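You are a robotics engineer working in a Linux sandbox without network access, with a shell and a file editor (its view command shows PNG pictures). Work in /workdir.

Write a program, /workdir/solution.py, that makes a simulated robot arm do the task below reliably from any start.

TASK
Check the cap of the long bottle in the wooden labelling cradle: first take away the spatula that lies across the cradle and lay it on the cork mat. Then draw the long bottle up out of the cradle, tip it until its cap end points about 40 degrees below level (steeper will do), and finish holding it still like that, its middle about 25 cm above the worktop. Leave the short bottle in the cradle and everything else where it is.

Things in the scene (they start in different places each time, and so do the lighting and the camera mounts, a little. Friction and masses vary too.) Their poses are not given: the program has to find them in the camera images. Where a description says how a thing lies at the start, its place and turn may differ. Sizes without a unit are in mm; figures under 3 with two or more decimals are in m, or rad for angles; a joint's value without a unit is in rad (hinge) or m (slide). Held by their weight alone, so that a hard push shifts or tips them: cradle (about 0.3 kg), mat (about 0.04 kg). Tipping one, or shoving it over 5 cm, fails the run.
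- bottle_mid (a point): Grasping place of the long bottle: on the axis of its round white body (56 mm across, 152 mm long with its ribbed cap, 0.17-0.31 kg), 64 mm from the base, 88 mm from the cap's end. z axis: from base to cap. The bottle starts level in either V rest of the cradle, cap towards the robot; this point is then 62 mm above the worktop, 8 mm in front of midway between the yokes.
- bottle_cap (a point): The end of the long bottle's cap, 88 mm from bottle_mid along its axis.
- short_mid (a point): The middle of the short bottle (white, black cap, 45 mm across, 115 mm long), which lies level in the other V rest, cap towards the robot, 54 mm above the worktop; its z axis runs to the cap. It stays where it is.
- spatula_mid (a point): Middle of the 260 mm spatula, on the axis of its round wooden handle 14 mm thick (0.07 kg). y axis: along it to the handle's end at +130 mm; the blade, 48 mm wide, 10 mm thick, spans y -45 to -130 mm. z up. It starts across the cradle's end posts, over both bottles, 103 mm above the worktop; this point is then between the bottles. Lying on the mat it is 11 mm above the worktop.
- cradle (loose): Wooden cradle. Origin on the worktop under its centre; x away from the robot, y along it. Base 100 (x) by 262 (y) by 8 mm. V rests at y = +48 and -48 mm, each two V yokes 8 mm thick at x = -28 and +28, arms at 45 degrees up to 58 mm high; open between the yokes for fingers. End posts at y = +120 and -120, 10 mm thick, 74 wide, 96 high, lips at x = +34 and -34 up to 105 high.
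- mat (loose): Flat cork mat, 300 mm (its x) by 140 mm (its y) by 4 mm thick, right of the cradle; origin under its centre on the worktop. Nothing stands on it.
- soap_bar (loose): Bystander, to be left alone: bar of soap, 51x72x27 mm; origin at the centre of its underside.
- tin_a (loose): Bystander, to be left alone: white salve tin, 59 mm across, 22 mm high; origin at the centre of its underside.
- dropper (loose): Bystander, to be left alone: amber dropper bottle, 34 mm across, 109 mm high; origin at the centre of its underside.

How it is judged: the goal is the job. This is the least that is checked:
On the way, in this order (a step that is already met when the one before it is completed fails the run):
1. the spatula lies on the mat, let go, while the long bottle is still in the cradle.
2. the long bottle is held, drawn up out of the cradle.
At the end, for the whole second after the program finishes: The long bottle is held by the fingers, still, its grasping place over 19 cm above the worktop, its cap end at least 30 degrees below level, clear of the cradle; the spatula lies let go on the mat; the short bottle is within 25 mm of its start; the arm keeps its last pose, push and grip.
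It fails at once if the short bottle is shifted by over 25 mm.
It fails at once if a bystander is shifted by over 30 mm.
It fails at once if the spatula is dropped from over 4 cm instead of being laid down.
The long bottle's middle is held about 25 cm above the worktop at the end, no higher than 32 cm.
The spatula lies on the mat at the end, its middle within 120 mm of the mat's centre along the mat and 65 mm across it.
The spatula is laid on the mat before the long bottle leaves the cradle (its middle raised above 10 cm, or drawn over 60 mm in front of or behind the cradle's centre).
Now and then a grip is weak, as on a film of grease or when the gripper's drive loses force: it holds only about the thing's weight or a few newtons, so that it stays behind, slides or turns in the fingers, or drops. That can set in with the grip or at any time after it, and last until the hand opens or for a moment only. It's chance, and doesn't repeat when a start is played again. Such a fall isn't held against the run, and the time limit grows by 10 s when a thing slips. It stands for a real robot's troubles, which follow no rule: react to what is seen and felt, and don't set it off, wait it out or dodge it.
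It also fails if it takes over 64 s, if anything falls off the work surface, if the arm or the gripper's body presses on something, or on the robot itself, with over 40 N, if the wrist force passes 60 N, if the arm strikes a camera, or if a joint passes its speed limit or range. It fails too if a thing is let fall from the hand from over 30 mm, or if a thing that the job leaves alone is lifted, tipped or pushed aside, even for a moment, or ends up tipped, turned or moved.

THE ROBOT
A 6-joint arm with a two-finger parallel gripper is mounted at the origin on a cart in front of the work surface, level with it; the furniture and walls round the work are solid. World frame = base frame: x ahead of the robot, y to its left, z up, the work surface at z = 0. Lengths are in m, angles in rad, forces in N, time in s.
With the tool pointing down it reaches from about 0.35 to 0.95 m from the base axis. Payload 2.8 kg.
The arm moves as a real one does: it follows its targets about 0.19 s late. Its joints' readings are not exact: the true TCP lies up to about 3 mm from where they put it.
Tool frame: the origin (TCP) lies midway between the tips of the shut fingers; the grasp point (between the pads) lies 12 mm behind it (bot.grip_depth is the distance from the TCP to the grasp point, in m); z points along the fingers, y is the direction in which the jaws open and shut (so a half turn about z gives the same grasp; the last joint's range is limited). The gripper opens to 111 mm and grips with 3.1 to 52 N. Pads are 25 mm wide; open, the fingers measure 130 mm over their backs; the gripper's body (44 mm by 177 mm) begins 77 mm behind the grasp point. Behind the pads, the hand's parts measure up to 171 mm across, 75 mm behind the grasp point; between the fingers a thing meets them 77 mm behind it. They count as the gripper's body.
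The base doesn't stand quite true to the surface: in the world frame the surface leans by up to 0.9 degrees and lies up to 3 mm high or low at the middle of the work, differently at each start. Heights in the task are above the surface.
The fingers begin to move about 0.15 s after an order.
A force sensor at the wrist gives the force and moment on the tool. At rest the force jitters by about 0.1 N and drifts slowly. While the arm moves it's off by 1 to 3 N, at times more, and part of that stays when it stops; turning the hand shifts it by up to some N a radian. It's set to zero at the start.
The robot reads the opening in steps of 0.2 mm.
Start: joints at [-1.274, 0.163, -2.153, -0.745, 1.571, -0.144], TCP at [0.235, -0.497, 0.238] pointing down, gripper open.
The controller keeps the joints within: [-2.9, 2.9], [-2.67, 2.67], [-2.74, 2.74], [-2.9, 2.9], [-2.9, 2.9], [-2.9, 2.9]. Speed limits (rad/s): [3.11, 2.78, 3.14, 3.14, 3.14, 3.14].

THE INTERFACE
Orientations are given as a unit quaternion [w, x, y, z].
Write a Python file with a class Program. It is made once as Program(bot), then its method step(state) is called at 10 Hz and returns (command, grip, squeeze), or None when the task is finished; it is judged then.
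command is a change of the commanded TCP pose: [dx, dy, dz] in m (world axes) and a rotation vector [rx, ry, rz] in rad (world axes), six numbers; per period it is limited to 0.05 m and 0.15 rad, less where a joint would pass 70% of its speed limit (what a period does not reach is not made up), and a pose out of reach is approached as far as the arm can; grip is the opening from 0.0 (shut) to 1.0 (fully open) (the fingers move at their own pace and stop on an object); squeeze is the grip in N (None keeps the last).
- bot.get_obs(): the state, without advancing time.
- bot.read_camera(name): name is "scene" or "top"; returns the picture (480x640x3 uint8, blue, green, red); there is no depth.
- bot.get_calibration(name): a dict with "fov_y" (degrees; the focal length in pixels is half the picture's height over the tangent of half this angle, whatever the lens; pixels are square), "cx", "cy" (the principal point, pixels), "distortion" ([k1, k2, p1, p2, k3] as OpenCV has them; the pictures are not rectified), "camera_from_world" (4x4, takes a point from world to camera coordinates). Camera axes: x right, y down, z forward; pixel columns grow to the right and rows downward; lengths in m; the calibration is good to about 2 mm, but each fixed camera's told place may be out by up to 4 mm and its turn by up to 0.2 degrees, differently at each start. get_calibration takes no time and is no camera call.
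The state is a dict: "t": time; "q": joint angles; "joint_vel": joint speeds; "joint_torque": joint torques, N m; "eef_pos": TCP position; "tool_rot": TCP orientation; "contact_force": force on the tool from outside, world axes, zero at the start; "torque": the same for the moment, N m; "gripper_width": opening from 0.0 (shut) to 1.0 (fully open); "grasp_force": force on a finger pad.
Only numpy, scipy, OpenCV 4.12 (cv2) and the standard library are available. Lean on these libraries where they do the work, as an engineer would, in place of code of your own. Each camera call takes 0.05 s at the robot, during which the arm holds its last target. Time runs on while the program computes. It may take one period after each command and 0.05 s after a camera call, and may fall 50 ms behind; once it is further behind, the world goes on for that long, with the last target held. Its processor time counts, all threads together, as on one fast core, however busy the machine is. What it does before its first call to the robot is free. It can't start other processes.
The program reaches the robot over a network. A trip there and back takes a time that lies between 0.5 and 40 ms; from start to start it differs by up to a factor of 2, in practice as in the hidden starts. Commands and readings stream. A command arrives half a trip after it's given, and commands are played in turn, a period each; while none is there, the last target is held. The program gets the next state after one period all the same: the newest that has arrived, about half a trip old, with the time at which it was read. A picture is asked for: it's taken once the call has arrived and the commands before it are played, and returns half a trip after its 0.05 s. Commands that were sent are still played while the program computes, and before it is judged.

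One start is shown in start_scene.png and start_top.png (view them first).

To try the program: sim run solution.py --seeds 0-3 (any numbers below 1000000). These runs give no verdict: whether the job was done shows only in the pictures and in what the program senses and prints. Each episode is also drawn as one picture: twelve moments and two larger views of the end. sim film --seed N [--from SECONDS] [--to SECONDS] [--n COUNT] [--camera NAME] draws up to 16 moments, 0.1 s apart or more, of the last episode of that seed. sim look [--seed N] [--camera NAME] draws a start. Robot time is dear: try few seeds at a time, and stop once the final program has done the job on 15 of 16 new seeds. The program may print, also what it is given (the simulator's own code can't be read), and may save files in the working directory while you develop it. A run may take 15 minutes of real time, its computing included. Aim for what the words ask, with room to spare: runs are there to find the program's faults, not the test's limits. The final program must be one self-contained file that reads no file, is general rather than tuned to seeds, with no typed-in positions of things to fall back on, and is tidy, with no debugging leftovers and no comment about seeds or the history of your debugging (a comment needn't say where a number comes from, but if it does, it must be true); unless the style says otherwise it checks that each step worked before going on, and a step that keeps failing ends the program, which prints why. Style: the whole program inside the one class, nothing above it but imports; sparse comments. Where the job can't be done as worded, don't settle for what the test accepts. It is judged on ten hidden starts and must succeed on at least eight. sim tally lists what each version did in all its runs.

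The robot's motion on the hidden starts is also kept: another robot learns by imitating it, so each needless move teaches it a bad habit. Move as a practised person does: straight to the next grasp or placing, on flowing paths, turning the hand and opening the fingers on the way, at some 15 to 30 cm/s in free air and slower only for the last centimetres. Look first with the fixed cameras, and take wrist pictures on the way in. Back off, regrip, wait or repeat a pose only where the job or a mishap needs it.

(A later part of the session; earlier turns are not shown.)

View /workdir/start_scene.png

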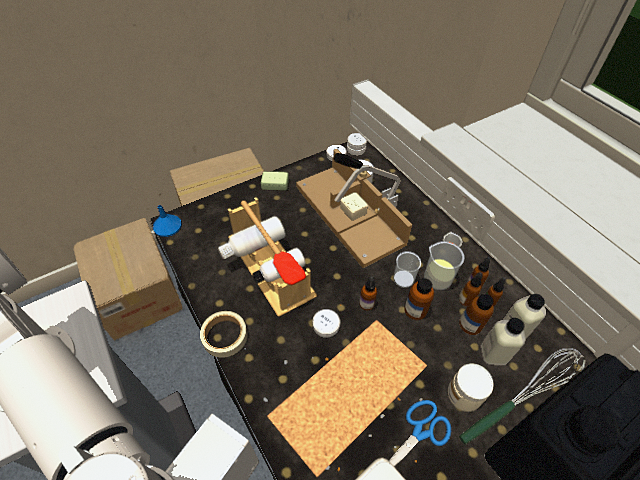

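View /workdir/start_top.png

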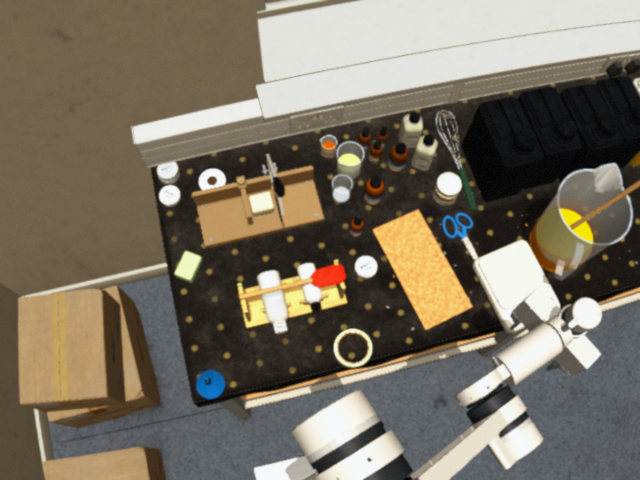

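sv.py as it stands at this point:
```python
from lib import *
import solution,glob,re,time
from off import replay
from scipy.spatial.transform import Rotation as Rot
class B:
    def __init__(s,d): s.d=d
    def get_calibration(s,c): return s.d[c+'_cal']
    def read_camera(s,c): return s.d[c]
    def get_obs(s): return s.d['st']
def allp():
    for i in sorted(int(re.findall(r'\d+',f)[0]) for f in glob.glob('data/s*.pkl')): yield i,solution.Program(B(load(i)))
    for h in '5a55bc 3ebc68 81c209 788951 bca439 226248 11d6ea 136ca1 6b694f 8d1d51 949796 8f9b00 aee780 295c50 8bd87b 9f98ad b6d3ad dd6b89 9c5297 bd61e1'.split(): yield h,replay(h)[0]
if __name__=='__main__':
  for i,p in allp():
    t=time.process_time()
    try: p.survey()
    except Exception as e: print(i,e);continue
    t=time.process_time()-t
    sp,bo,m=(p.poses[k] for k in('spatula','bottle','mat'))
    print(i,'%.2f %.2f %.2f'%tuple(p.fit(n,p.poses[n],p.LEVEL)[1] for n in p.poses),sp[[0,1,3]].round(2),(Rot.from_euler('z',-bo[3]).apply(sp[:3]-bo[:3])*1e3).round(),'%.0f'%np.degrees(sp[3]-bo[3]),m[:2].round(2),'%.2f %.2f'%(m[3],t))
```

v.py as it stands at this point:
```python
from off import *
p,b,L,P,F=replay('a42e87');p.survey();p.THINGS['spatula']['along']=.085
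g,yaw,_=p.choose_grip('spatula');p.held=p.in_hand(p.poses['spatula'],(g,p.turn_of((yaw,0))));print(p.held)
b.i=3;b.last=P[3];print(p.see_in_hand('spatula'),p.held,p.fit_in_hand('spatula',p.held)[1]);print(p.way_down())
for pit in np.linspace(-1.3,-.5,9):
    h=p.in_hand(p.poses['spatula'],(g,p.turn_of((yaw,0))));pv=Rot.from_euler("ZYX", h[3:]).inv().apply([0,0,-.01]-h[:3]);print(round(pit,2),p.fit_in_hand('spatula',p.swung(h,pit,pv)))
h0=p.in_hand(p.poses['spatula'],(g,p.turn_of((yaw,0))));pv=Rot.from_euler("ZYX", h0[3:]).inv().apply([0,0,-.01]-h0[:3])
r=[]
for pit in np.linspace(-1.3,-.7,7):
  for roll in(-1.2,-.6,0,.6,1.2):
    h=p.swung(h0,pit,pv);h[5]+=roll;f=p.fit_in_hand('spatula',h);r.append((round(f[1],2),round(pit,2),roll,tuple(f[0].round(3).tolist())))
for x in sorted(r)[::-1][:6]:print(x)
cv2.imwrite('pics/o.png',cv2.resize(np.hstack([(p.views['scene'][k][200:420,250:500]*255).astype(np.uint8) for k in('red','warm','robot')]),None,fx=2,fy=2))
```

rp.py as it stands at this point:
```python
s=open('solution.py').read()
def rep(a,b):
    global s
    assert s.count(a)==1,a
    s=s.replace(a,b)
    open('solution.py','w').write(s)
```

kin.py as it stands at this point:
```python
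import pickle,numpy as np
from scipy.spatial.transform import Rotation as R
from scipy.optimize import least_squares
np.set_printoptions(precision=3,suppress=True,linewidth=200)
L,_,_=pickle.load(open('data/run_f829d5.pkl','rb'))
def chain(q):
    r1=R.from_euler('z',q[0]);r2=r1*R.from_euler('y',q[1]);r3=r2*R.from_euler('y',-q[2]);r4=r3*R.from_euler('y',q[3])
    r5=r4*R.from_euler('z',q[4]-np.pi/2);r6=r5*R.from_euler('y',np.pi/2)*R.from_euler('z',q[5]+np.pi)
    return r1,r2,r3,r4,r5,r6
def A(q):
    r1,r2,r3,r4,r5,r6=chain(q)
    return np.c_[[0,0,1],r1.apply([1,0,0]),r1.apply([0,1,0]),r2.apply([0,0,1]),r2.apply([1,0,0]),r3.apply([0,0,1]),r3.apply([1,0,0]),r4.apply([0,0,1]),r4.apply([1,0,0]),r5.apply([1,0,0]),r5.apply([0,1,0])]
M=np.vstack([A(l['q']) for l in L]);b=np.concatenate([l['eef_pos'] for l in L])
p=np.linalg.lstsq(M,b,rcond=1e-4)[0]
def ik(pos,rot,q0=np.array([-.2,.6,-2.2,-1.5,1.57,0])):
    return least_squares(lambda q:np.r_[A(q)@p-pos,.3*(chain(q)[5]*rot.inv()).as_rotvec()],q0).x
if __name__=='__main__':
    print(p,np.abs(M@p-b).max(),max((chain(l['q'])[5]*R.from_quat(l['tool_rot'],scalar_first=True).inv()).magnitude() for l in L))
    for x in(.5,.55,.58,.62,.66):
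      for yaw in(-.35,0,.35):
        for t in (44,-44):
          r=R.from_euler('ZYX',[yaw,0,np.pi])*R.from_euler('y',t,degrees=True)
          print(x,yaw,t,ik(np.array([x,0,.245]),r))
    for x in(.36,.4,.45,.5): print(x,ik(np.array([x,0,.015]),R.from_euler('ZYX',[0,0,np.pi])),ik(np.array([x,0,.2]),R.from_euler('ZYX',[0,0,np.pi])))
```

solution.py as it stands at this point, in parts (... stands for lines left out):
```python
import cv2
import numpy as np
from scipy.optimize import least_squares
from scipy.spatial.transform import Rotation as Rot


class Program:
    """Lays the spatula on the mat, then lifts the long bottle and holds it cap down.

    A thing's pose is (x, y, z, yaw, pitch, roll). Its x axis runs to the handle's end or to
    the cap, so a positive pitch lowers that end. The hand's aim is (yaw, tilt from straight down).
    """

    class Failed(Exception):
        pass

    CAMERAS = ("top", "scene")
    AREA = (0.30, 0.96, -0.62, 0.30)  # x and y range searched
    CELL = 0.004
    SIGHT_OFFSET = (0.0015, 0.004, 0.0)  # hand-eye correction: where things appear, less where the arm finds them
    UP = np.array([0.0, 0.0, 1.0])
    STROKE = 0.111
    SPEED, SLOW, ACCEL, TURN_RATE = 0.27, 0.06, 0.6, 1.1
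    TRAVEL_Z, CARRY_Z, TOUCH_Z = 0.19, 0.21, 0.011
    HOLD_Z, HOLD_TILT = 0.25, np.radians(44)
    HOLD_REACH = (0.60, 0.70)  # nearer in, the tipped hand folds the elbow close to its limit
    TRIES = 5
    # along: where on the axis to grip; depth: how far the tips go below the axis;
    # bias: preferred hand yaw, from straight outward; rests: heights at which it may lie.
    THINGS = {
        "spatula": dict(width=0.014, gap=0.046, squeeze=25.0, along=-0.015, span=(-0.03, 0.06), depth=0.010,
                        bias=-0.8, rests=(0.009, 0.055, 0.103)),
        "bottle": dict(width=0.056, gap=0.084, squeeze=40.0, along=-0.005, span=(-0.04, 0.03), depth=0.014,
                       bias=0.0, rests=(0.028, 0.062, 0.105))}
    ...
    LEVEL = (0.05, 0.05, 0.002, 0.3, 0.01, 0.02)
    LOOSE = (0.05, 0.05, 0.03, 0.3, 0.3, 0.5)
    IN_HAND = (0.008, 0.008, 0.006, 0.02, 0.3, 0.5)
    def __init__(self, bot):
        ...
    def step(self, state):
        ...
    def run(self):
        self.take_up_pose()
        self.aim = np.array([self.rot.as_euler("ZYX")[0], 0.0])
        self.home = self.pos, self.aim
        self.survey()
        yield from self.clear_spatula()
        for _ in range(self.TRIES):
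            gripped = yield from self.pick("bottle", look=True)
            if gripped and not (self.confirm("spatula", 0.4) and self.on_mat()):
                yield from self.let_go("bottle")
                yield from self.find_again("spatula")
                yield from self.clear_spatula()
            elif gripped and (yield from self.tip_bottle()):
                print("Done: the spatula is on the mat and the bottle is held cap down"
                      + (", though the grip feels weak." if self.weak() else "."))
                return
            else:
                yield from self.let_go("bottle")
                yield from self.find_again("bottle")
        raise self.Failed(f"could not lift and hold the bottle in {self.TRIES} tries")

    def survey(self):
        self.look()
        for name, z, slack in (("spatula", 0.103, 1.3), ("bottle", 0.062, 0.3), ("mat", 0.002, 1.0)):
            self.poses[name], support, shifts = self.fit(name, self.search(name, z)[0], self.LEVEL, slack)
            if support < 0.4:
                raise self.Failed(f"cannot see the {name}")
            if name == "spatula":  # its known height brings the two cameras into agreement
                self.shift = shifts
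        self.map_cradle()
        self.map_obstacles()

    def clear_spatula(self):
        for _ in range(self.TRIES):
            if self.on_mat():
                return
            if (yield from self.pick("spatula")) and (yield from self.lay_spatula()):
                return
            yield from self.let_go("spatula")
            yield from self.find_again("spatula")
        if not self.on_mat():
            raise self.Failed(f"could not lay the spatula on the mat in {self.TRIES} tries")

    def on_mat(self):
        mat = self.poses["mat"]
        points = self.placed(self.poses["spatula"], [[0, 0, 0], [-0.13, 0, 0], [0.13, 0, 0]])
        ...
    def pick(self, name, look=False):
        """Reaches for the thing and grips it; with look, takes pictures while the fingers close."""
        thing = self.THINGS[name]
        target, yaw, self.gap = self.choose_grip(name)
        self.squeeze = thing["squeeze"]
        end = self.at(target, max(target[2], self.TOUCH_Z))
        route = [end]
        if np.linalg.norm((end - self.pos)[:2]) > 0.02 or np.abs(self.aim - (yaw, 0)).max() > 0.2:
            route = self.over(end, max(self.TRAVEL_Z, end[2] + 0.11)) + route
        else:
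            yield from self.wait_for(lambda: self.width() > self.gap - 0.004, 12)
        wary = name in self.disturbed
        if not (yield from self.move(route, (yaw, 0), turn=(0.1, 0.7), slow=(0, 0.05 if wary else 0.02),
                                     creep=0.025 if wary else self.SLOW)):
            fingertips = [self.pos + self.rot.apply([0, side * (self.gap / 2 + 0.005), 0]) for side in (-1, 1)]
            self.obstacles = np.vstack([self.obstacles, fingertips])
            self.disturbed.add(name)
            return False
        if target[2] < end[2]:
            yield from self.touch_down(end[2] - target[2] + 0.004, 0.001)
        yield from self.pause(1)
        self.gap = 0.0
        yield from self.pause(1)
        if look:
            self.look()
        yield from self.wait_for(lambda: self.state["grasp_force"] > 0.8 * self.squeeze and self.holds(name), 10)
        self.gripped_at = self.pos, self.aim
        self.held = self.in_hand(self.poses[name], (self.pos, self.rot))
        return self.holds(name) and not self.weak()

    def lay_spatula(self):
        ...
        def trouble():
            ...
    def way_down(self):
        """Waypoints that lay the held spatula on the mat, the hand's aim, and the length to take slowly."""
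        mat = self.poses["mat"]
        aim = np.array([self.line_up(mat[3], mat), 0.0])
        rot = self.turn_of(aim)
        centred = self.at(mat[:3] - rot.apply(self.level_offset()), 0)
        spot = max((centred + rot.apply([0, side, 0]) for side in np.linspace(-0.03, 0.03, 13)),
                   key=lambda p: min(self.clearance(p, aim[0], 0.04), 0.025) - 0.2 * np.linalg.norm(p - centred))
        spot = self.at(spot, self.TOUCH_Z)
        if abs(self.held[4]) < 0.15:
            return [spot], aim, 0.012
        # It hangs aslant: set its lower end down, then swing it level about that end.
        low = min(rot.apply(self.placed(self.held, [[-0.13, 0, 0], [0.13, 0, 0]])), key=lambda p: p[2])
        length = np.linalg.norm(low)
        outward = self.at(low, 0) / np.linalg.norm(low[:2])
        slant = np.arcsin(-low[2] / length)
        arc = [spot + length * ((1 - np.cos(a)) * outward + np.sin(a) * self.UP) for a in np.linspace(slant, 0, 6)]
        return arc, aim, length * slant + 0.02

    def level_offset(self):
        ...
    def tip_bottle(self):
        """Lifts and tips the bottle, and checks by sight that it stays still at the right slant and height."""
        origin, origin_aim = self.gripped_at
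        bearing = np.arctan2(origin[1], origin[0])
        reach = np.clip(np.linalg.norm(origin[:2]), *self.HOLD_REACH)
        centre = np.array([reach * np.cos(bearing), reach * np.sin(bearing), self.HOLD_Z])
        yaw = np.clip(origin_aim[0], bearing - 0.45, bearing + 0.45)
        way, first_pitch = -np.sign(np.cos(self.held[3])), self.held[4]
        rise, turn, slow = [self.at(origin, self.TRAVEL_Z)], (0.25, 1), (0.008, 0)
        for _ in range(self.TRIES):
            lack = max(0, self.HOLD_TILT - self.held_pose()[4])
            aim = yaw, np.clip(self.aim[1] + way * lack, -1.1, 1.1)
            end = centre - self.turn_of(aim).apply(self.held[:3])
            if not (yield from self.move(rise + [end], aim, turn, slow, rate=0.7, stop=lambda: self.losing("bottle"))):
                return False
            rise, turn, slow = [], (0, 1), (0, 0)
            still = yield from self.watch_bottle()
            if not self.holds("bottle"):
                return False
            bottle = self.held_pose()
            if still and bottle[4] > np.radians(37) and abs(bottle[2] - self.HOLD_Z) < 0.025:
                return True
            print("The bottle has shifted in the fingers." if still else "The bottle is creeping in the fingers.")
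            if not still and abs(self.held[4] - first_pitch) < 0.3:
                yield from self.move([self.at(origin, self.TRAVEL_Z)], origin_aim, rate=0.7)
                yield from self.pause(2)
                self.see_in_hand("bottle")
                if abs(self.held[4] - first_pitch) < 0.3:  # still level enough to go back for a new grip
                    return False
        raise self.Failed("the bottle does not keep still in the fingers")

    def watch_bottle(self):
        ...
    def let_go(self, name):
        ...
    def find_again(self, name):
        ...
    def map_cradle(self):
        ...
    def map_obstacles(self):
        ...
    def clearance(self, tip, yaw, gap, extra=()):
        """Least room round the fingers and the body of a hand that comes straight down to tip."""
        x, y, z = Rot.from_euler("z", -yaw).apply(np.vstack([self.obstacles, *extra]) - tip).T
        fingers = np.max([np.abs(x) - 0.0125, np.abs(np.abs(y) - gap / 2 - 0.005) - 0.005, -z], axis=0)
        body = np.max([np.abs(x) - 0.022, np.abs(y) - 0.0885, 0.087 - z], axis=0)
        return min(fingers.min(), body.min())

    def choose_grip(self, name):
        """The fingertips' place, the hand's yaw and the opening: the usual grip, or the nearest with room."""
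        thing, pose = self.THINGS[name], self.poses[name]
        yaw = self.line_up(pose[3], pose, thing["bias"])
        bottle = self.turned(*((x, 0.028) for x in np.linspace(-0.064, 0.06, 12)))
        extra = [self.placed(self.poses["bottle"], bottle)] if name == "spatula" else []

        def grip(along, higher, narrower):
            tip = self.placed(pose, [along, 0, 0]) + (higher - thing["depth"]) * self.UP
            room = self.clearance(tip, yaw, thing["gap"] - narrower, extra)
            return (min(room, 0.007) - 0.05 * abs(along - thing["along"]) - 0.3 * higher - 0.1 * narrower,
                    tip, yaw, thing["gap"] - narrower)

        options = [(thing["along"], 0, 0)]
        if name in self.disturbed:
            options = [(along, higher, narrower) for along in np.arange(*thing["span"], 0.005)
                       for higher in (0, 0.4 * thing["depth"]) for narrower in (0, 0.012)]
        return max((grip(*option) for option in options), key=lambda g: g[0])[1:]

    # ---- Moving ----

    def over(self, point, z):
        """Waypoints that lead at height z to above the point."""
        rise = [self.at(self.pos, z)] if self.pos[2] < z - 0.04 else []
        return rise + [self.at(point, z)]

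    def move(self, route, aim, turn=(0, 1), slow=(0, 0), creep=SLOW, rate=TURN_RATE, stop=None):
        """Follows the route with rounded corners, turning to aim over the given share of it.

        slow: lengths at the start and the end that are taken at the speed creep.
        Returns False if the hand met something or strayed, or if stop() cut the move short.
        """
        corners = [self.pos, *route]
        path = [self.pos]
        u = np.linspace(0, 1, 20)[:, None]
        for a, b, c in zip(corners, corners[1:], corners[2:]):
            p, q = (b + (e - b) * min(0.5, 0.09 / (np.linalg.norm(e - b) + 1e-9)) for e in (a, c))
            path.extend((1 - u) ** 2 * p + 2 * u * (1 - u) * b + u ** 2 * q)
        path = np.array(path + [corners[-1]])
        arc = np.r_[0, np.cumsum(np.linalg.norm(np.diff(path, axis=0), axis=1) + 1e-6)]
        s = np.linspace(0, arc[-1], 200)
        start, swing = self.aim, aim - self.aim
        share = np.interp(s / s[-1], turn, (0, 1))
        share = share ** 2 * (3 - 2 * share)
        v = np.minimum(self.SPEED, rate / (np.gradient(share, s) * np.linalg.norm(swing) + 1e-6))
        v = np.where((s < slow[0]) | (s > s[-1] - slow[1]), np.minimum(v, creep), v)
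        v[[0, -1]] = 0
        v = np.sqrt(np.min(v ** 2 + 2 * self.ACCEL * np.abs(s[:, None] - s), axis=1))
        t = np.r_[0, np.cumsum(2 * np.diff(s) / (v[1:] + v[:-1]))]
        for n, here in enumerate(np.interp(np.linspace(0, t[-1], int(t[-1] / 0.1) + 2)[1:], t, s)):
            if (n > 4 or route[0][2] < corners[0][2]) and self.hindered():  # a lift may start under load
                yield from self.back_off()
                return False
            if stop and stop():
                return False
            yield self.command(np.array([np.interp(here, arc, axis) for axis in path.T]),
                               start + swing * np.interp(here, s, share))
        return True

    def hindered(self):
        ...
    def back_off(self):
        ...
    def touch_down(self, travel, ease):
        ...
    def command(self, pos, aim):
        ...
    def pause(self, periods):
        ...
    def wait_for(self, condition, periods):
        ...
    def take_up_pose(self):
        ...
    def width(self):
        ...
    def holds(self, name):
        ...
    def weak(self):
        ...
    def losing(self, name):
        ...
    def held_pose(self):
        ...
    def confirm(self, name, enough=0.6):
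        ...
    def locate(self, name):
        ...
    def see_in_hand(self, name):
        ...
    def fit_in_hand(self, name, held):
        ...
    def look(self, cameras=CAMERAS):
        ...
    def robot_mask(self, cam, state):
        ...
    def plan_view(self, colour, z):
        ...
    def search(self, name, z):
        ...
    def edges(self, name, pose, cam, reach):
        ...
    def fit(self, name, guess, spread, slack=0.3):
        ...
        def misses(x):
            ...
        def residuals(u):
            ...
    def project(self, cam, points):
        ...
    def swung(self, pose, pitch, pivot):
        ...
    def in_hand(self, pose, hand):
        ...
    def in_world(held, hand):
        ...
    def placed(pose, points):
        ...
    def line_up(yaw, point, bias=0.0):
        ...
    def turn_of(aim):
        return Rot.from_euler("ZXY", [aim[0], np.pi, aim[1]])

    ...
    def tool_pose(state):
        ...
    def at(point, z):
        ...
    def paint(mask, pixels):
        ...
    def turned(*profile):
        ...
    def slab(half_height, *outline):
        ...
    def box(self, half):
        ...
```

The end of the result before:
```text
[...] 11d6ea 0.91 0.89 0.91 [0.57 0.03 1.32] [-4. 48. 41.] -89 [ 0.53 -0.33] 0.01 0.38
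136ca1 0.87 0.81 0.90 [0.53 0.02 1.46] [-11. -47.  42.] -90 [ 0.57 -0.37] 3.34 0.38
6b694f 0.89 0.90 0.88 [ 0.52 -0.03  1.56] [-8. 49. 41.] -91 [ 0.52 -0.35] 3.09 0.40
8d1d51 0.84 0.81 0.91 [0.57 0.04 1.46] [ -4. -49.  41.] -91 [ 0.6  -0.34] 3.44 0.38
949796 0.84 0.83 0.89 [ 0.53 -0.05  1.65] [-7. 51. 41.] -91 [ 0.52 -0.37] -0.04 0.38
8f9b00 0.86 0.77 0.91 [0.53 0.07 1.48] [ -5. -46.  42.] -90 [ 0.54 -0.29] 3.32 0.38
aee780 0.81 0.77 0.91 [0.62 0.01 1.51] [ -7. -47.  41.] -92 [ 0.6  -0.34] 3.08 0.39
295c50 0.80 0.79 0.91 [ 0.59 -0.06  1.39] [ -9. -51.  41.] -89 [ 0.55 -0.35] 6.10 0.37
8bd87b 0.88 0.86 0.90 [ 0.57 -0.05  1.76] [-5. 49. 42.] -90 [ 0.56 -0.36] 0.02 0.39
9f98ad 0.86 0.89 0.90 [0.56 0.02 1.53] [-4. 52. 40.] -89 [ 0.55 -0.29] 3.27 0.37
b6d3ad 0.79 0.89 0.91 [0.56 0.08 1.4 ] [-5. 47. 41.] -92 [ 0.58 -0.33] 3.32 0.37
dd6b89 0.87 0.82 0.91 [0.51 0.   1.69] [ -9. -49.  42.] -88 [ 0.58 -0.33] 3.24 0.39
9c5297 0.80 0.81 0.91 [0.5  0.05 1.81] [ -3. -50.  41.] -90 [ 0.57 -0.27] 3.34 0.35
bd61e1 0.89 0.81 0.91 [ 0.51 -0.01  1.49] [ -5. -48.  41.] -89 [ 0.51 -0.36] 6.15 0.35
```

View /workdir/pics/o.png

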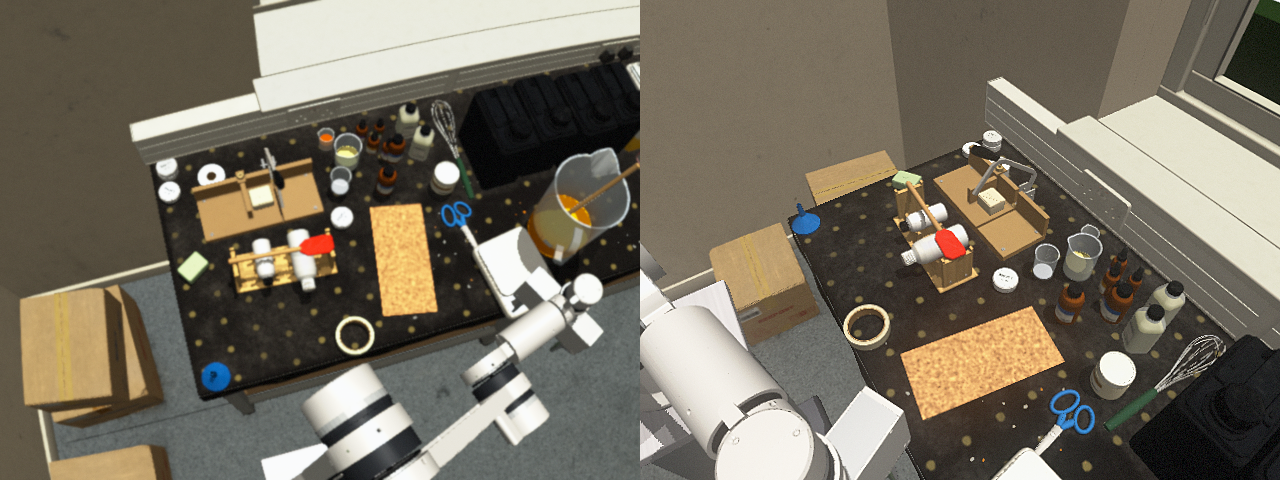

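```bash
cd /workdir; sim run dev.py --seeds 31 | head -2; sim film --seed 31 --from 2.6 --to 3.2 --n 4; cat > v.py <<'E'
from sv import *
d=load(31);z=lambda im,u,v:cv2.resize(im[v-70:v+70,u-80:u+80],None,fx=5,fy=5,interpolation=2)
e=load(40)
cv2.imwrite('pics/o.png',np.vstack([np.hstack([z(d['top'],270,200),z(d['scene'],340,200)]),np.hstack([z(e['top'],290,290),z(e['scene'],270,250)])]))
p=solution.Program(B(e));p.look()
for g in p.search('bottle',.062): print(g,p.fit('bottle',g,p.LEVEL)[:2])
print(p.fit('spatula',p.search('spatula',.103)[0],p.LEVEL,1.3))
E
python3 v.py; ls -t pics | head -3
```

View /workdir/pics/o.png

```text
seed 31: stopped at 3.12 s: the arm or the gripper's body pressed on something with over 40 N (gripper body/arm wrist3 on soap_cutter_c0) (3.12 s, 0.29 s of it while the program computed)
  peaks (forces smoothed over 0.04 s; joint_speed as a share of its limit): {'wrist_N': 77.07, 'joint_speed': 0.33}
picture: /workdir/pics/part_4_31.png
[0.62  0.016 0.062 4.363 0.    0.   ] (array([ 0.616,  0.014,  0.062,  4.423, -0.003, -0.001]), np.float64(0.310126582278481))
[0.616 0.06  0.062 2.793 0.    0.   ] (array([ 0.628,  0.048,  0.062,  2.737, -0.002,  0.002]), np.float64(0.16666666666666666))
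(array([0.579, 0.024, 0.103, 1.158, 0.006, 0.001]), np.float64(0.7908496732026143), {'top': array([1.321, 0.998]), 'scene': array([ 0.254, -1.021])})
o.png
part_4_31.png
film_86_31.png
```

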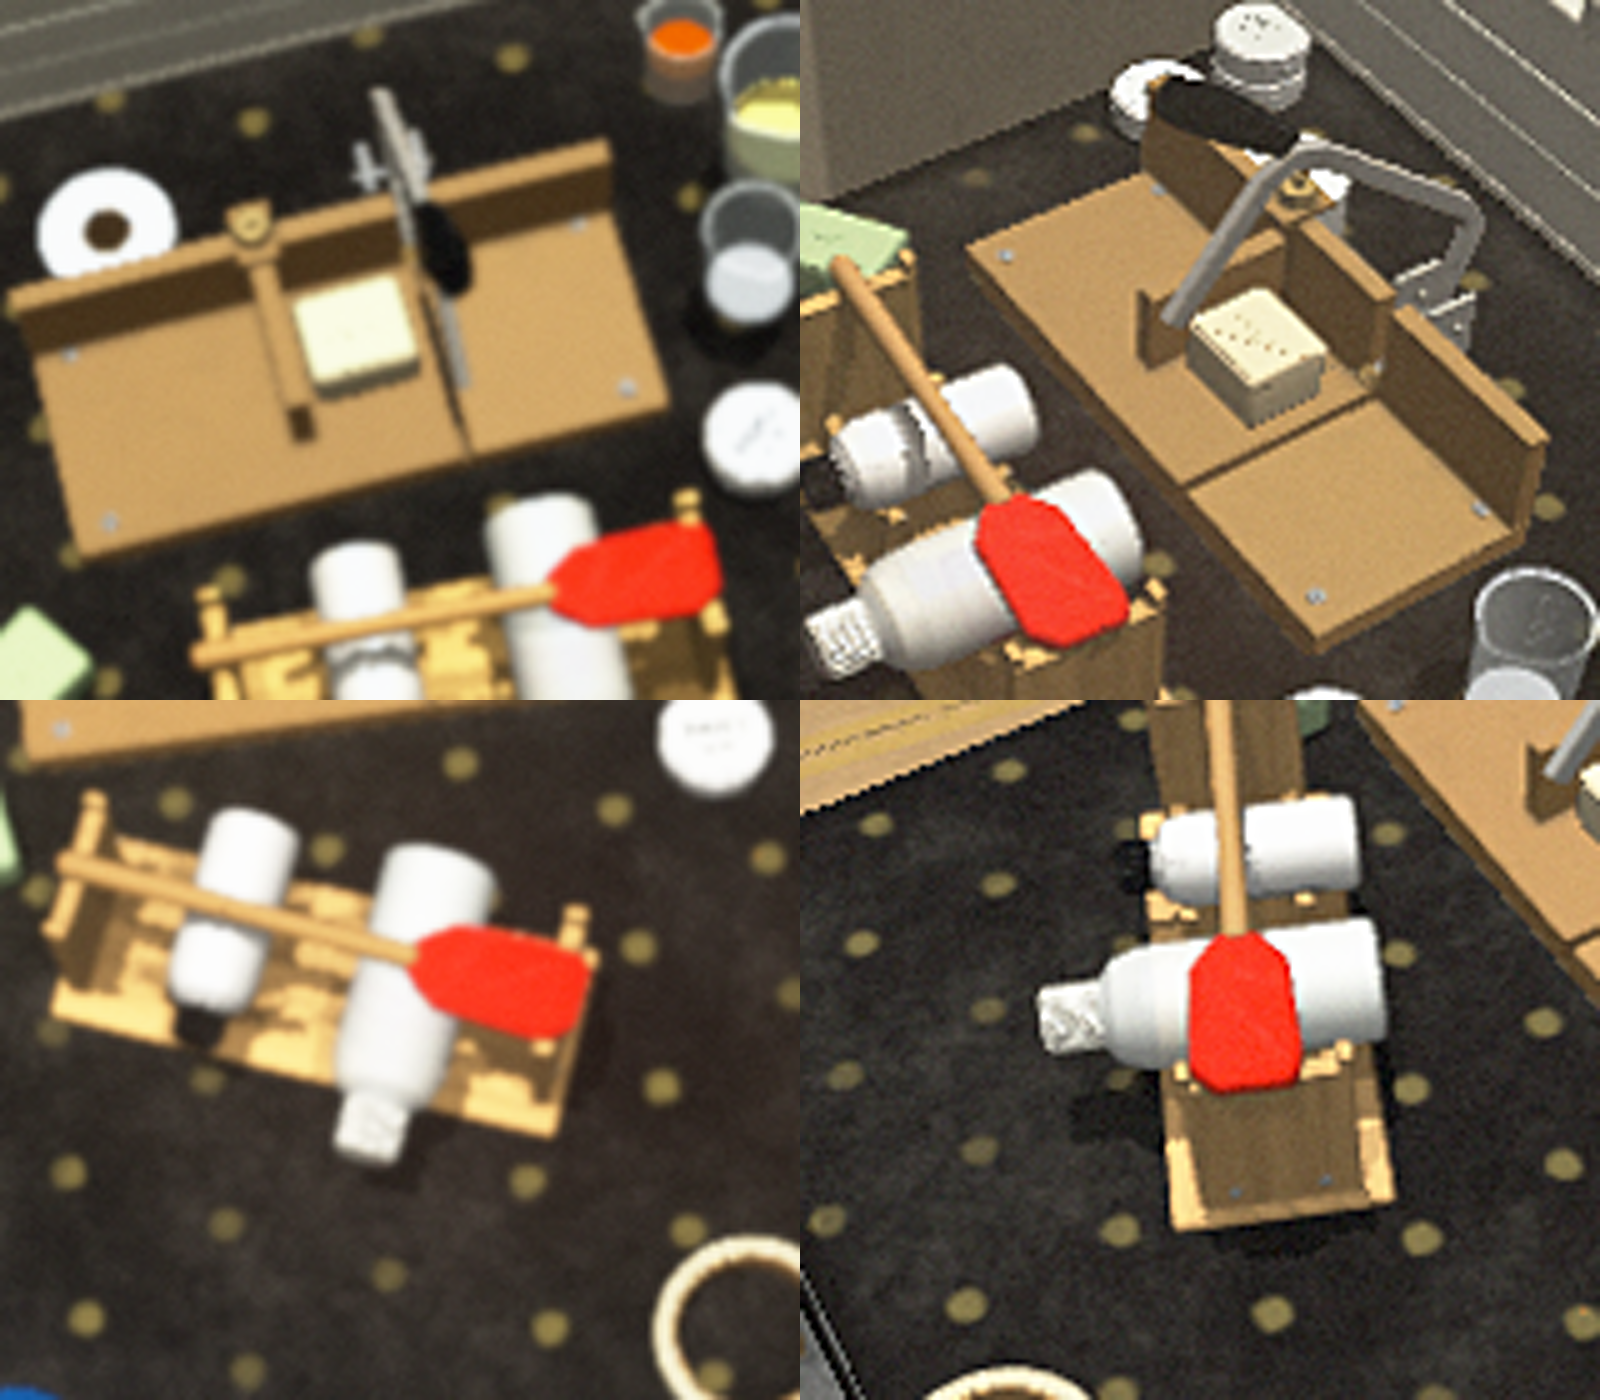

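```bash
cd /workdir; cat > v.py <<'E'
from sv import *
d=load(31);p=solution.Program(B(d));p.survey()
def tri(a,b):
    u=[]
    for c,x in zip(p.CAMERAS,(a,b)):
        k=d[c+'_cal'];f=240/np.tan(np.radians(k['fov_y'])/2);K=np.array([[f,0,k['cx']],[0,f,k['cy']],[0,0,1]])
        u.append(cv2.undistortPoints(np.array([[x]],float),K,k['distortion'],P=K).ravel()-p.shift[c])
    X=cv2.triangulatePoints(p.matrix['top'],p.matrix['scene'],u[0][:,None],u[1][:,None]).ravel();X=X[:3]/X[3]
    print(X,[ (p.project(c,X[None])[0]-v).round(1) for c,v in zip(p.CAMERAS,u)])
T=lambda x,y:(190+x/5-.4,130+y/5-.4);S=lambda x,y:(260+(x-800)/5-.4,130+y/5-.4)
tri(T(455,280),S(1160,98));tri(T(432,205),S(1298,138));tri(T(460,385),S(1168,322));tri(T(378,92),S(1478,210))
rows=[]
for i in(31,0,3,6,40,48):
    q=solution.Program(B(load(i)));r=[]
    for c in q.CAMERAS:
        im=cv2.remap(load(i)[c],*q.lens[c],1)
        # vertical plane y=-0.055
        H=q.matrix[c]@np.array([[.001,0,.62],[0,0,-.055],[0,-.001,.32],[0,0,1]])
        H2=q.matrix[c]@np.array([[0,-.001,.92],[-.001,0,.1],[0,0,.22],[0,0,1]])
        r.append(cv2.warpPerspective(im,H if c=='scene' else H2,(320,320),flags=17))
    rows.append(np.vstack(r))
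cv2.imwrite('pics/o.png',np.hstack(rows))
E
python3 v.py
```

View /workdir/pics/o.png

View /workdir/pics/film_86_31.png

```text
[ 0.696 -0.052  0.279] [array([ 0.5, -0.4]), array([ 0.1, -0.2])]
[ 0.763 -0.056  0.231] [array([ 0.4, -1.3]), array([-1.7,  0.8])]
[ 0.705 -0.05   0.148] [array([ 0.4, -0.9]), array([-0.9,  0.4])]
[ 0.885 -0.052  0.134] [array([ 0.4, -1.2]), array([-1.6,  0.8])]
```

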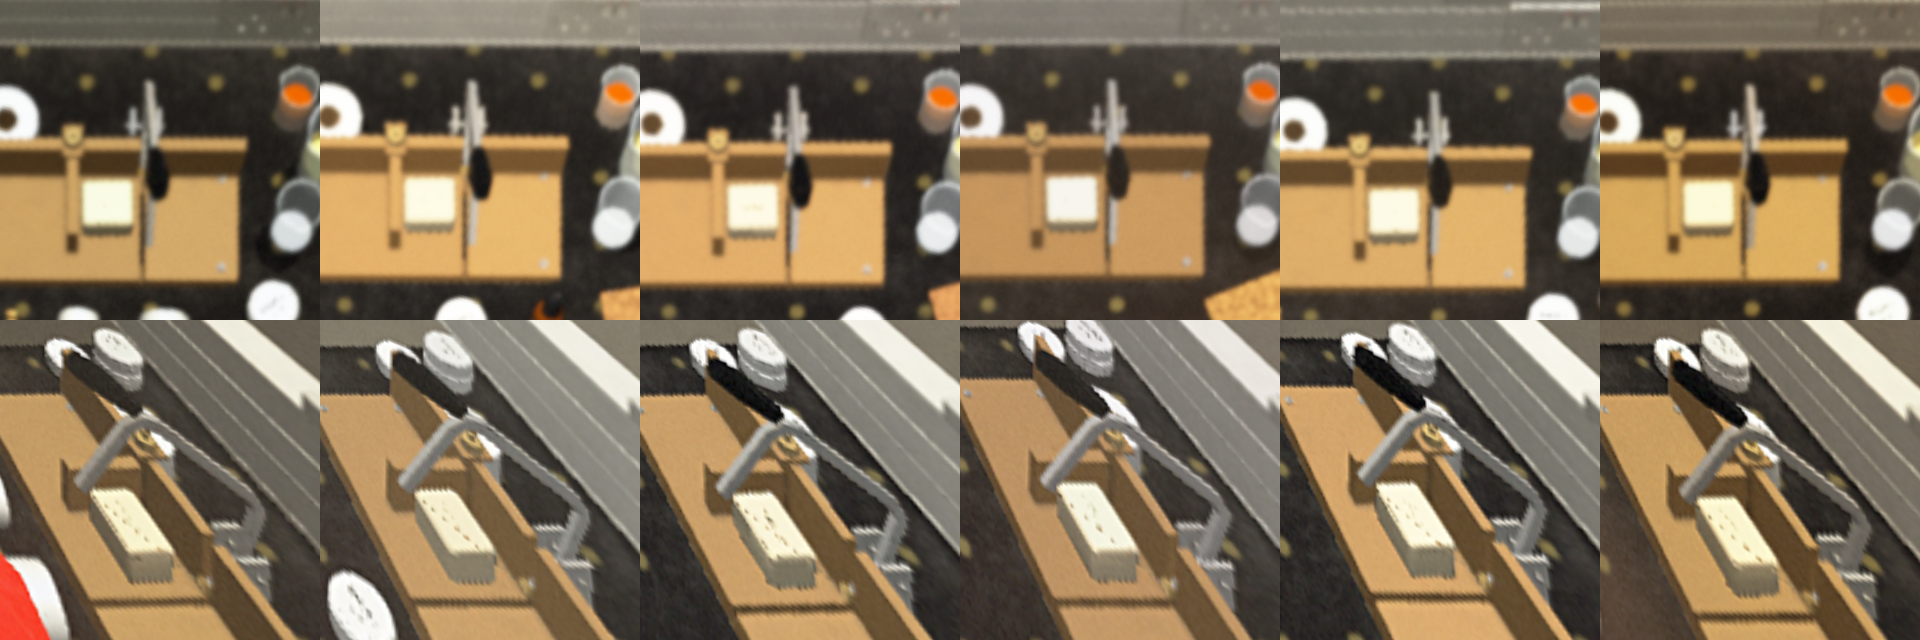

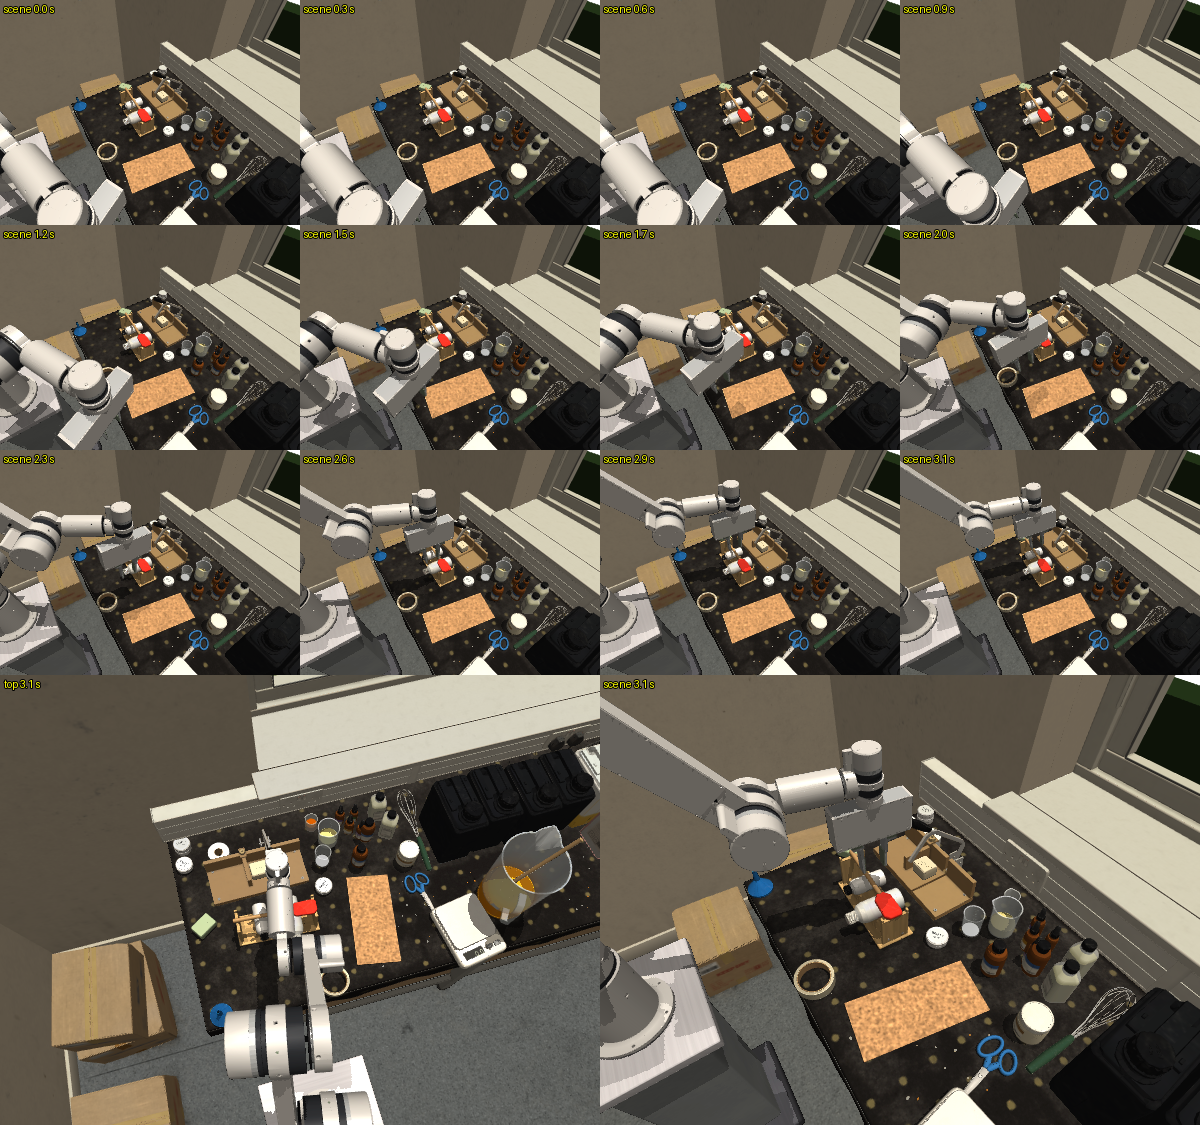

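```bash
cd /workdir; python3 - <<'E'
import rp
from rp import rep
rep('''the cap, so a positive pitch lowers that end. The hand's aim is (yaw, tilt from straight down).
''','''the cap, so a positive pitch lowers that end. The hand's aim is (yaw, tilt, lean): from
    straight down, it tilts about the jaws' axis and leans about the held thing's axis.
''')
rep('''    HOLD_REACH = (0.60, 0.70)  # nearer in, the tipped hand folds the elbow close to its limit
''','''    HOLD_REACH = 0.58  # much nearer in, the tipped hand folds the elbow to its limit
    FAR_X = 0.665  # the hand's working room behind the cradle ends here, at tall fixed equipment
''')
rep('''[0], 0.0])
        self.home''','''[0], 0, 0])
        self.home''')
s=rp.s
a=s.index('    def survey(self):'); b=s.index('    def clear_spatula')
rep(s[a:b],'''    def survey(self):
        def find(name, guesses, slack):
            self.poses[name], support, shifts = max(
                (self.fit(name, guess, self.LEVEL, slack) for guess in guesses), key=lambda f: f[1])
            if support < 0.5:
                raise self.Failed(f"cannot see the {name}")
            return shifts

        self.look()
        # The spatula's known height brings the two cameras into agreement.
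        self.shift = find("spatula", self.search("spatula", 0.103), 1.3)
        spatula = self.poses["spatula"]
        outward = self.line_up(spatula[3] + np.pi / 2, spatula)
        rests = self.placed(np.r_[spatula[:2], 0.062, outward, 0, 0], [[-0.008, 0.048, 0], [-0.008, -0.048, 0]])
        find("bottle", [np.r_[rest, outward + np.pi, 0, 0] for rest in rests], 0.3)
        find("mat", self.search("mat", 0.002)[:1], 1.0)
        self.map_cradle()
        self.map_obstacles()

''')
rep('target, yaw, self.gap = self.choose_grip(name)','target, aim, self.gap = self.choose_grip(name)')
rep('np.abs(self.aim - (yaw, 0)).max()','np.abs(self.aim - aim).max()')
rep('self.move(route, (yaw, 0), turn=(0.1, 0.7)','self.move(route, aim, turn=(0.1, 0.7)')
rep('np.array([self.line_up(mat[3], mat), 0.0])','np.array([self.line_up(mat[3], mat), 0, 0])')
rep('''        reach = np.clip(np.linalg.norm(origin[:2]), *self.HOLD_REACH)
        centre = np.array([reach * np.cos(bearing), reach * np.sin(bearing), self.HOLD_Z])
''','''        centre = np.array([self.HOLD_REACH * np.cos(bearing), self.HOLD_REACH * np.sin(bearing), self.HOLD_Z])
''')
rep('np.clip(self.aim[1] + way * lack, -1.1, 1.1)','np.clip(self.aim[1] + way * lack, -1.0, 1.0), 0')
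rep('[aim[0], np.pi, aim[1]]','[aim[0], np.pi + aim[2], aim[1]]')
s=rp.s
a=s.index('    def choose_grip'); b=s.index('    # ---- Moving')
rep(s[a:b],'''    def choose_grip(self, name):
        """The fingertips' place, the hand's aim and the opening: the usual grip, or the nearest with room."""
        thing, pose = self.THINGS[name], self.poses[name]
        yaw = self.line_up(pose[3], pose, thing["bias"])
        bottle = self.turned(*((x, 0.028) for x in np.linspace(-0.064, 0.06, 12)))
        extra = [self.placed(self.poses["bottle"], bottle)] if name == "spatula" else []
        body = self.box((0.022, 0.0885, 0.04)) - (0, 0, 0.128)

        def grip(along, higher=0.0, narrower=0.0, lean=0.0):
            aim = np.array([yaw, 0, -np.sign(np.sin(yaw)) * lean])
            tip = self.placed(pose, [along, 0, 0]) + self.turn_of(aim).apply([0, 0, thing["depth"] - higher])
            return tip, aim, thing["gap"] - narrower

        def overhang(tip, aim, _):
            return max(0, tip[0] + self.turn_of(aim).apply(body)[:, 0].max() - self.FAR_X)

        def merit(option):
            along, higher, narrower = option
            tip, aim, gap = grip(*option)
            return (min(self.clearance(tip, yaw, gap, extra), 0.007) - 0.1 * overhang(tip, aim, gap)
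                    - 0.05 * abs(along - thing["along"]) - 0.3 * higher - 0.1 * narrower)

        option = thing["along"], 0, 0
        if name in self.disturbed:
            option = max(((along, higher, narrower) for along in np.arange(*thing["span"], 0.005)
                          for higher in (0, 0.4 * thing["depth"]) for narrower in (0, 0.012)), key=merit)
        choice = grip(*option)
        if name == "spatula" and pose[2] > 0.085:
            # Far back, lean towards the robot; the lower finger then needs the gap between the bottles.
            for lean in np.linspace(0.05, 0.5, 10):
                if overhang(*choice):
                    choice = grip(option[0] * (1 - 2 * lean), lean=lean)
        return choice

''')
rep('''            if (n > 4 or route[0][2] < corners[0][2]) and self.hindered():  # a lift may start under load
                yield from self.back_off()
                return False
            if stop and stop():
                return False
''','''            if stop and stop():
                return False
            if (n > 4 or route[0][2] < corners[0][2]) and self.hindered():  # a lift may start under load
                yield from self.back_off()
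                return False
''')
E
OMP_NUM_THREADS=1 python3 sv.py | awk '{print $1,$2,$3,$4,$NF}' | column -c 200
cat > clr.py <<'E'
# offline: planned paths (with a lag filter) against the cutter's handle and bow, and joint ranges
from sv import *
import kin
def seg(a,b,r): return np.c_[np.linspace(a,b,15),np.full(15,r)]
OB=np.vstack([seg([.695,-.052,.279],[.763,-.054,.231],.013),seg([.763,-.054,.231],[.705,-.051,.148],.008)])
def boxd(pos,rot,c,h):
    l=np.abs(rot.inv().apply(OB[:,:3]-pos)-c)-h
    return (np.linalg.norm(np.maximum(l,0),axis=1)+np.minimum(l.max(1),0)-OB[:,3]).min()
d=load(0);p0=solution.Program(B(d));p0.survey();rng=np.random.default_rng(0);res=[]
for it in range(150):
    p=solution.Program(B(d));p.state=dict(d['st']);p.take_up_pose();p.aim=np.array([p.rot.as_euler('ZYX')[0],0,0]);p.obstacles=np.array([[5.,5,0]])
    x,y,a=rng.uniform(.49,.625) if it%3==0 else rng.uniform(.58,.625),rng.uniform(-.07,.08),rng.uniform(-.45,.55);R=Rot.from_euler('z',a);side=rng.choice([-1,1])
    p.poses={'spatula':np.r_[x,y,.103,a+np.pi/2,0,0],'bottle':np.r_[R.apply([-.008,side*.048,.062])+[x,y,0],a+np.pi,0,0],'mat':np.r_[rng.uniform(.5,.61),rng.uniform(-.38,-.27),.002,rng.uniform(-.2,.45),0,0]}
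    p.hindered=lambda:False;p.holds=lambda n:True;p.weak=lambda:False;p.look=lambda *a:None;p.see_in_hand=lambda n:True;p.fit_in_hand=lambda n,h:(h,1);p.state['grasp_force']=50;p.state['contact_force']=[0,0,5];p.state['eef_pos']=np.array([0,0,.004])
    out={};pos=p.pos.copy();aim=p.aim.copy();Q=[];q=d['st']['q']
    for ph,g in(('sp',lambda:p.pick('spatula')),('lay',p.lay_spatula),('bo',lambda:p.pick('bottle')),('tip',p.tip_bottle)):
        m=1
        for c in g():
            pos+=(p.pos-pos)*.5;aim+=(p.aim-aim)*.5;r=p.turn_of(aim)
            m=min(m,boxd(pos,r,[0,0,-.13],[.022,.0885,.042]),boxd(pos,r,[0,0,-.045],[.0125,.05,.045]))
            if ph=='lay':m=min(m,boxd(pos,r,[-.015,0,-.01],[.13,.024,.012]))
            if ph=='tip':m=min(m,boxd(pos,r,[-.017,0,-.014],[.076,.026,.028]))
            if it<24: q=kin.ik(p.pos,p.rot,q);Q.append(q)
        out[ph]=m
        if ph=='sp':lean=p.aim[2]
    res.append([x,y,a,lean,*out.values()])
    if Q: Q=np.array(Q);JR=np.array([Q.min(0),Q.max(0),np.abs(np.diff(Q,axis=0)).max(0)*10]);J=JR if it==0 else np.array([np.minimum(J[0],JR[0]),np.maximum(J[1],JR[1]),np.maximum(J[2],JR[2])])
res=np.array(res);print(res[:,3].max(),res[:,4:].min(0));print(res[np.argsort(res[:,4:].min(1))[:8]].round(3));print(J)
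E
OMP_NUM_THREADS=1 python3 - <<'E'
s=open('/workdir/kin.py').read().replace("L,_,_=pickle","L,*_=pickle");open('/workdir/kin.py','w').write(s)
E
OMP_NUM_THREADS=1 python3 clr.py
```

```text
0.5 [ 0.02  -0.003 -0.016 -0.012]
[[ 0.621  0.065  0.511  0.5    0.089  0.019 -0.016 -0.012]
 [ 0.619  0.037  0.531  0.5    0.074 -0.003 -0.008 -0.008]
 [ 0.604  0.052  0.547  0.4    0.086  0.016 -0.005 -0.004]
 [ 0.623 -0.001  0.5    0.5    0.041  0.013  0.01   0.001]
 [ 0.62  -0.001  0.305  0.5    0.037  0.031  0.027  0.002]
 [ 0.613  0.037  0.482  0.45   0.072  0.007  0.003  0.004]
 [ 0.614 -0.005  0.533  0.5    0.045  0.02   0.017  0.003]
 [ 0.624  0.027  0.459  0.5    0.061  0.004  0.031  0.051]]
[[-1.27  -0.08  -2.603 -2.389  1.286 -1.086]
 [ 0.162  0.938 -1.761 -0.593  2.075  1.909]
 [ 0.633  0.915  0.548  1.771  0.579  1.587]]
bash: column: command not found
```

```bash
cd /workdir; python3 - <<'E'
from rp import rep
rep('''        def grip(along, higher=0.0, narrower=0.0, lean=0.0):
            aim = np.array([yaw, 0, -np.sign(np.sin(yaw)) * lean])''','''        def grip(along, higher=0.0, narrower=0.0, tilt=0.0, lean=0.0):
            aim = np.array([yaw, tilt, -np.sign(np.sin(yaw)) * lean])''')
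rep('''        if name == "spatula" and pose[2] > 0.085:
            # Far back, lean towards the robot; the lower finger then needs the gap between the bottles.
            for lean in np.linspace(0.05, 0.5, 10):
                if overhang(*choice):
                    choice = grip(option[0] * (1 - 2 * lean), lean=lean)
        return choice
''','''        # In a cradle that stands far back, slant the hand towards the robot.
        for share in np.linspace(0.1, 1, 10):
            if overhang(*choice) and name == "bottle" and pose[2] > 0.05:
                choice = grip(*option, tilt=0.25 * share)
            elif overhang(*choice) and pose[2] > 0.085:  # the lower finger needs the gap between the bottles
                choice = grip(option[0] * (1 - share), lean=0.5 * share)
        return choice
''')
rep('way * lack, -1.0, 1.0)','way * lack, -1.05, 1.05)')
rep('0.19, 0.21, 0.011','0.195, 0.22, 0.011')
E
sed -i 's/it<24/it<40/' clr.py; OMP_NUM_THREADS=1 python3 clr.py; OMP_NUM_THREADS=1 python3 sv.py | awk '{printf "%s %s %s %s | ", $1,$2,$3,$4}'
```

```text
0.5 [ 0.02  -0.003  0.01   0.   ]
[[ 0.619  0.037  0.531  0.5    0.074 -0.003  0.021  0.021]
 [ 0.62  -0.001  0.305  0.5    0.037  0.031  0.052  0.   ]
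 [ 0.623 -0.001  0.5    0.5    0.041  0.013  0.036  0.001]
 [ 0.618 -0.001  0.308  0.5    0.038  0.033  0.052  0.002]
 [ 0.614 -0.005  0.533  0.5    0.045  0.02   0.042  0.003]
 [ 0.615 -0.021  0.407  0.5    0.032  0.03   0.059  0.004]
 [ 0.624  0.027  0.459  0.5    0.061  0.004  0.031  0.05 ]
 [ 0.613  0.037  0.482  0.45   0.072  0.007  0.032  0.03 ]]
[[-1.27  -0.08  -2.616 -2.579  1.286 -1.137]
 [ 0.162  0.939 -1.748 -0.566  2.247  1.909]
 [ 0.668  1.061  0.572  1.85   0.704  1.604]]
0 0.89 0.90 0.91 | 1 0.87 0.75 0.91 | 2 0.82 0.88 0.90 | 3 0.82 0.75 0.90 | 4 0.91 0.88 0.91 | 5 0.83 0.79 0.89 | 6 0.85 0.81 0.91 | 7 0.84 0.79 0.90 | 8 0.88 0.67 0.91 | 9 0.81 0.72 0.91 | 10 0.86 0.82 0.91 | 11 0.85 0.89 0.91 | 31 0.72 0.73 0.91 | 33 0.87 0.90 0.91 | 34 0.85 0.81 0.91 | 35 0.88 0.79 0.91 | 36 0.84 0.79 0.91 | 37 0.78 0.85 0.91 | 38 0.85 0.86 0.91 | 39 0.84 0.82 0.90 | 40 0.78 0.78 0.89 | 41 0.88 0.84 0.91 | 42 0.86 0.87 0.91 | 43 0.86 0.74 0.91 | 44 0.87 0.81 0.91 | 45 0.82 0.86 0.91 | 46 0.85 0.77 0.90 | 47 0.86 0.81 0.91 | 48 0.69 0.68 0.90 | 49 0.82 0.78 0.91 | 50 0.82 0.87 0.90 | 51 0.88 0.83 0.91 | 52 0.90 0.91 0.89 | 53 0.87 0.86 0.91 | 54 0.84 0.82 0.90 | 55 0.78 0.78 0.90 | 5a55bc 0.85 0.81 0.91 | 3ebc68 0.85 0.89 0.91 | 81c209 0.91 0.83 0.91 | 788951 0.89 0.79 0.90 | bca439 0.78 0.75 0.91 | 226248 0.84 0.69 0.89 | 11d6ea 0.91 0.89 0.91 | 136ca1 0.87 0.81 0.90 | 6b694f 0.89 0.90 0.88 | 8d1d51 0.84 0.81 0.91 | 949796 0.84 0.83 0.89 | 8f9b00 0.86 0.78 0.91 | aee780 0.81 0.77 0.91 | 295c50 0.80 0.79 0.91 | 8bd87b 0.88 0.86 0.90 | 9f98ad 0.86 0.89 0.90 | b6d3ad 0.79 0.89 0.91 | dd6b89 0.87 0.82 0.91 | 9c5297 0.80 0.81 0.91 | bd61e1 0.89 0.81 0.91 |
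```

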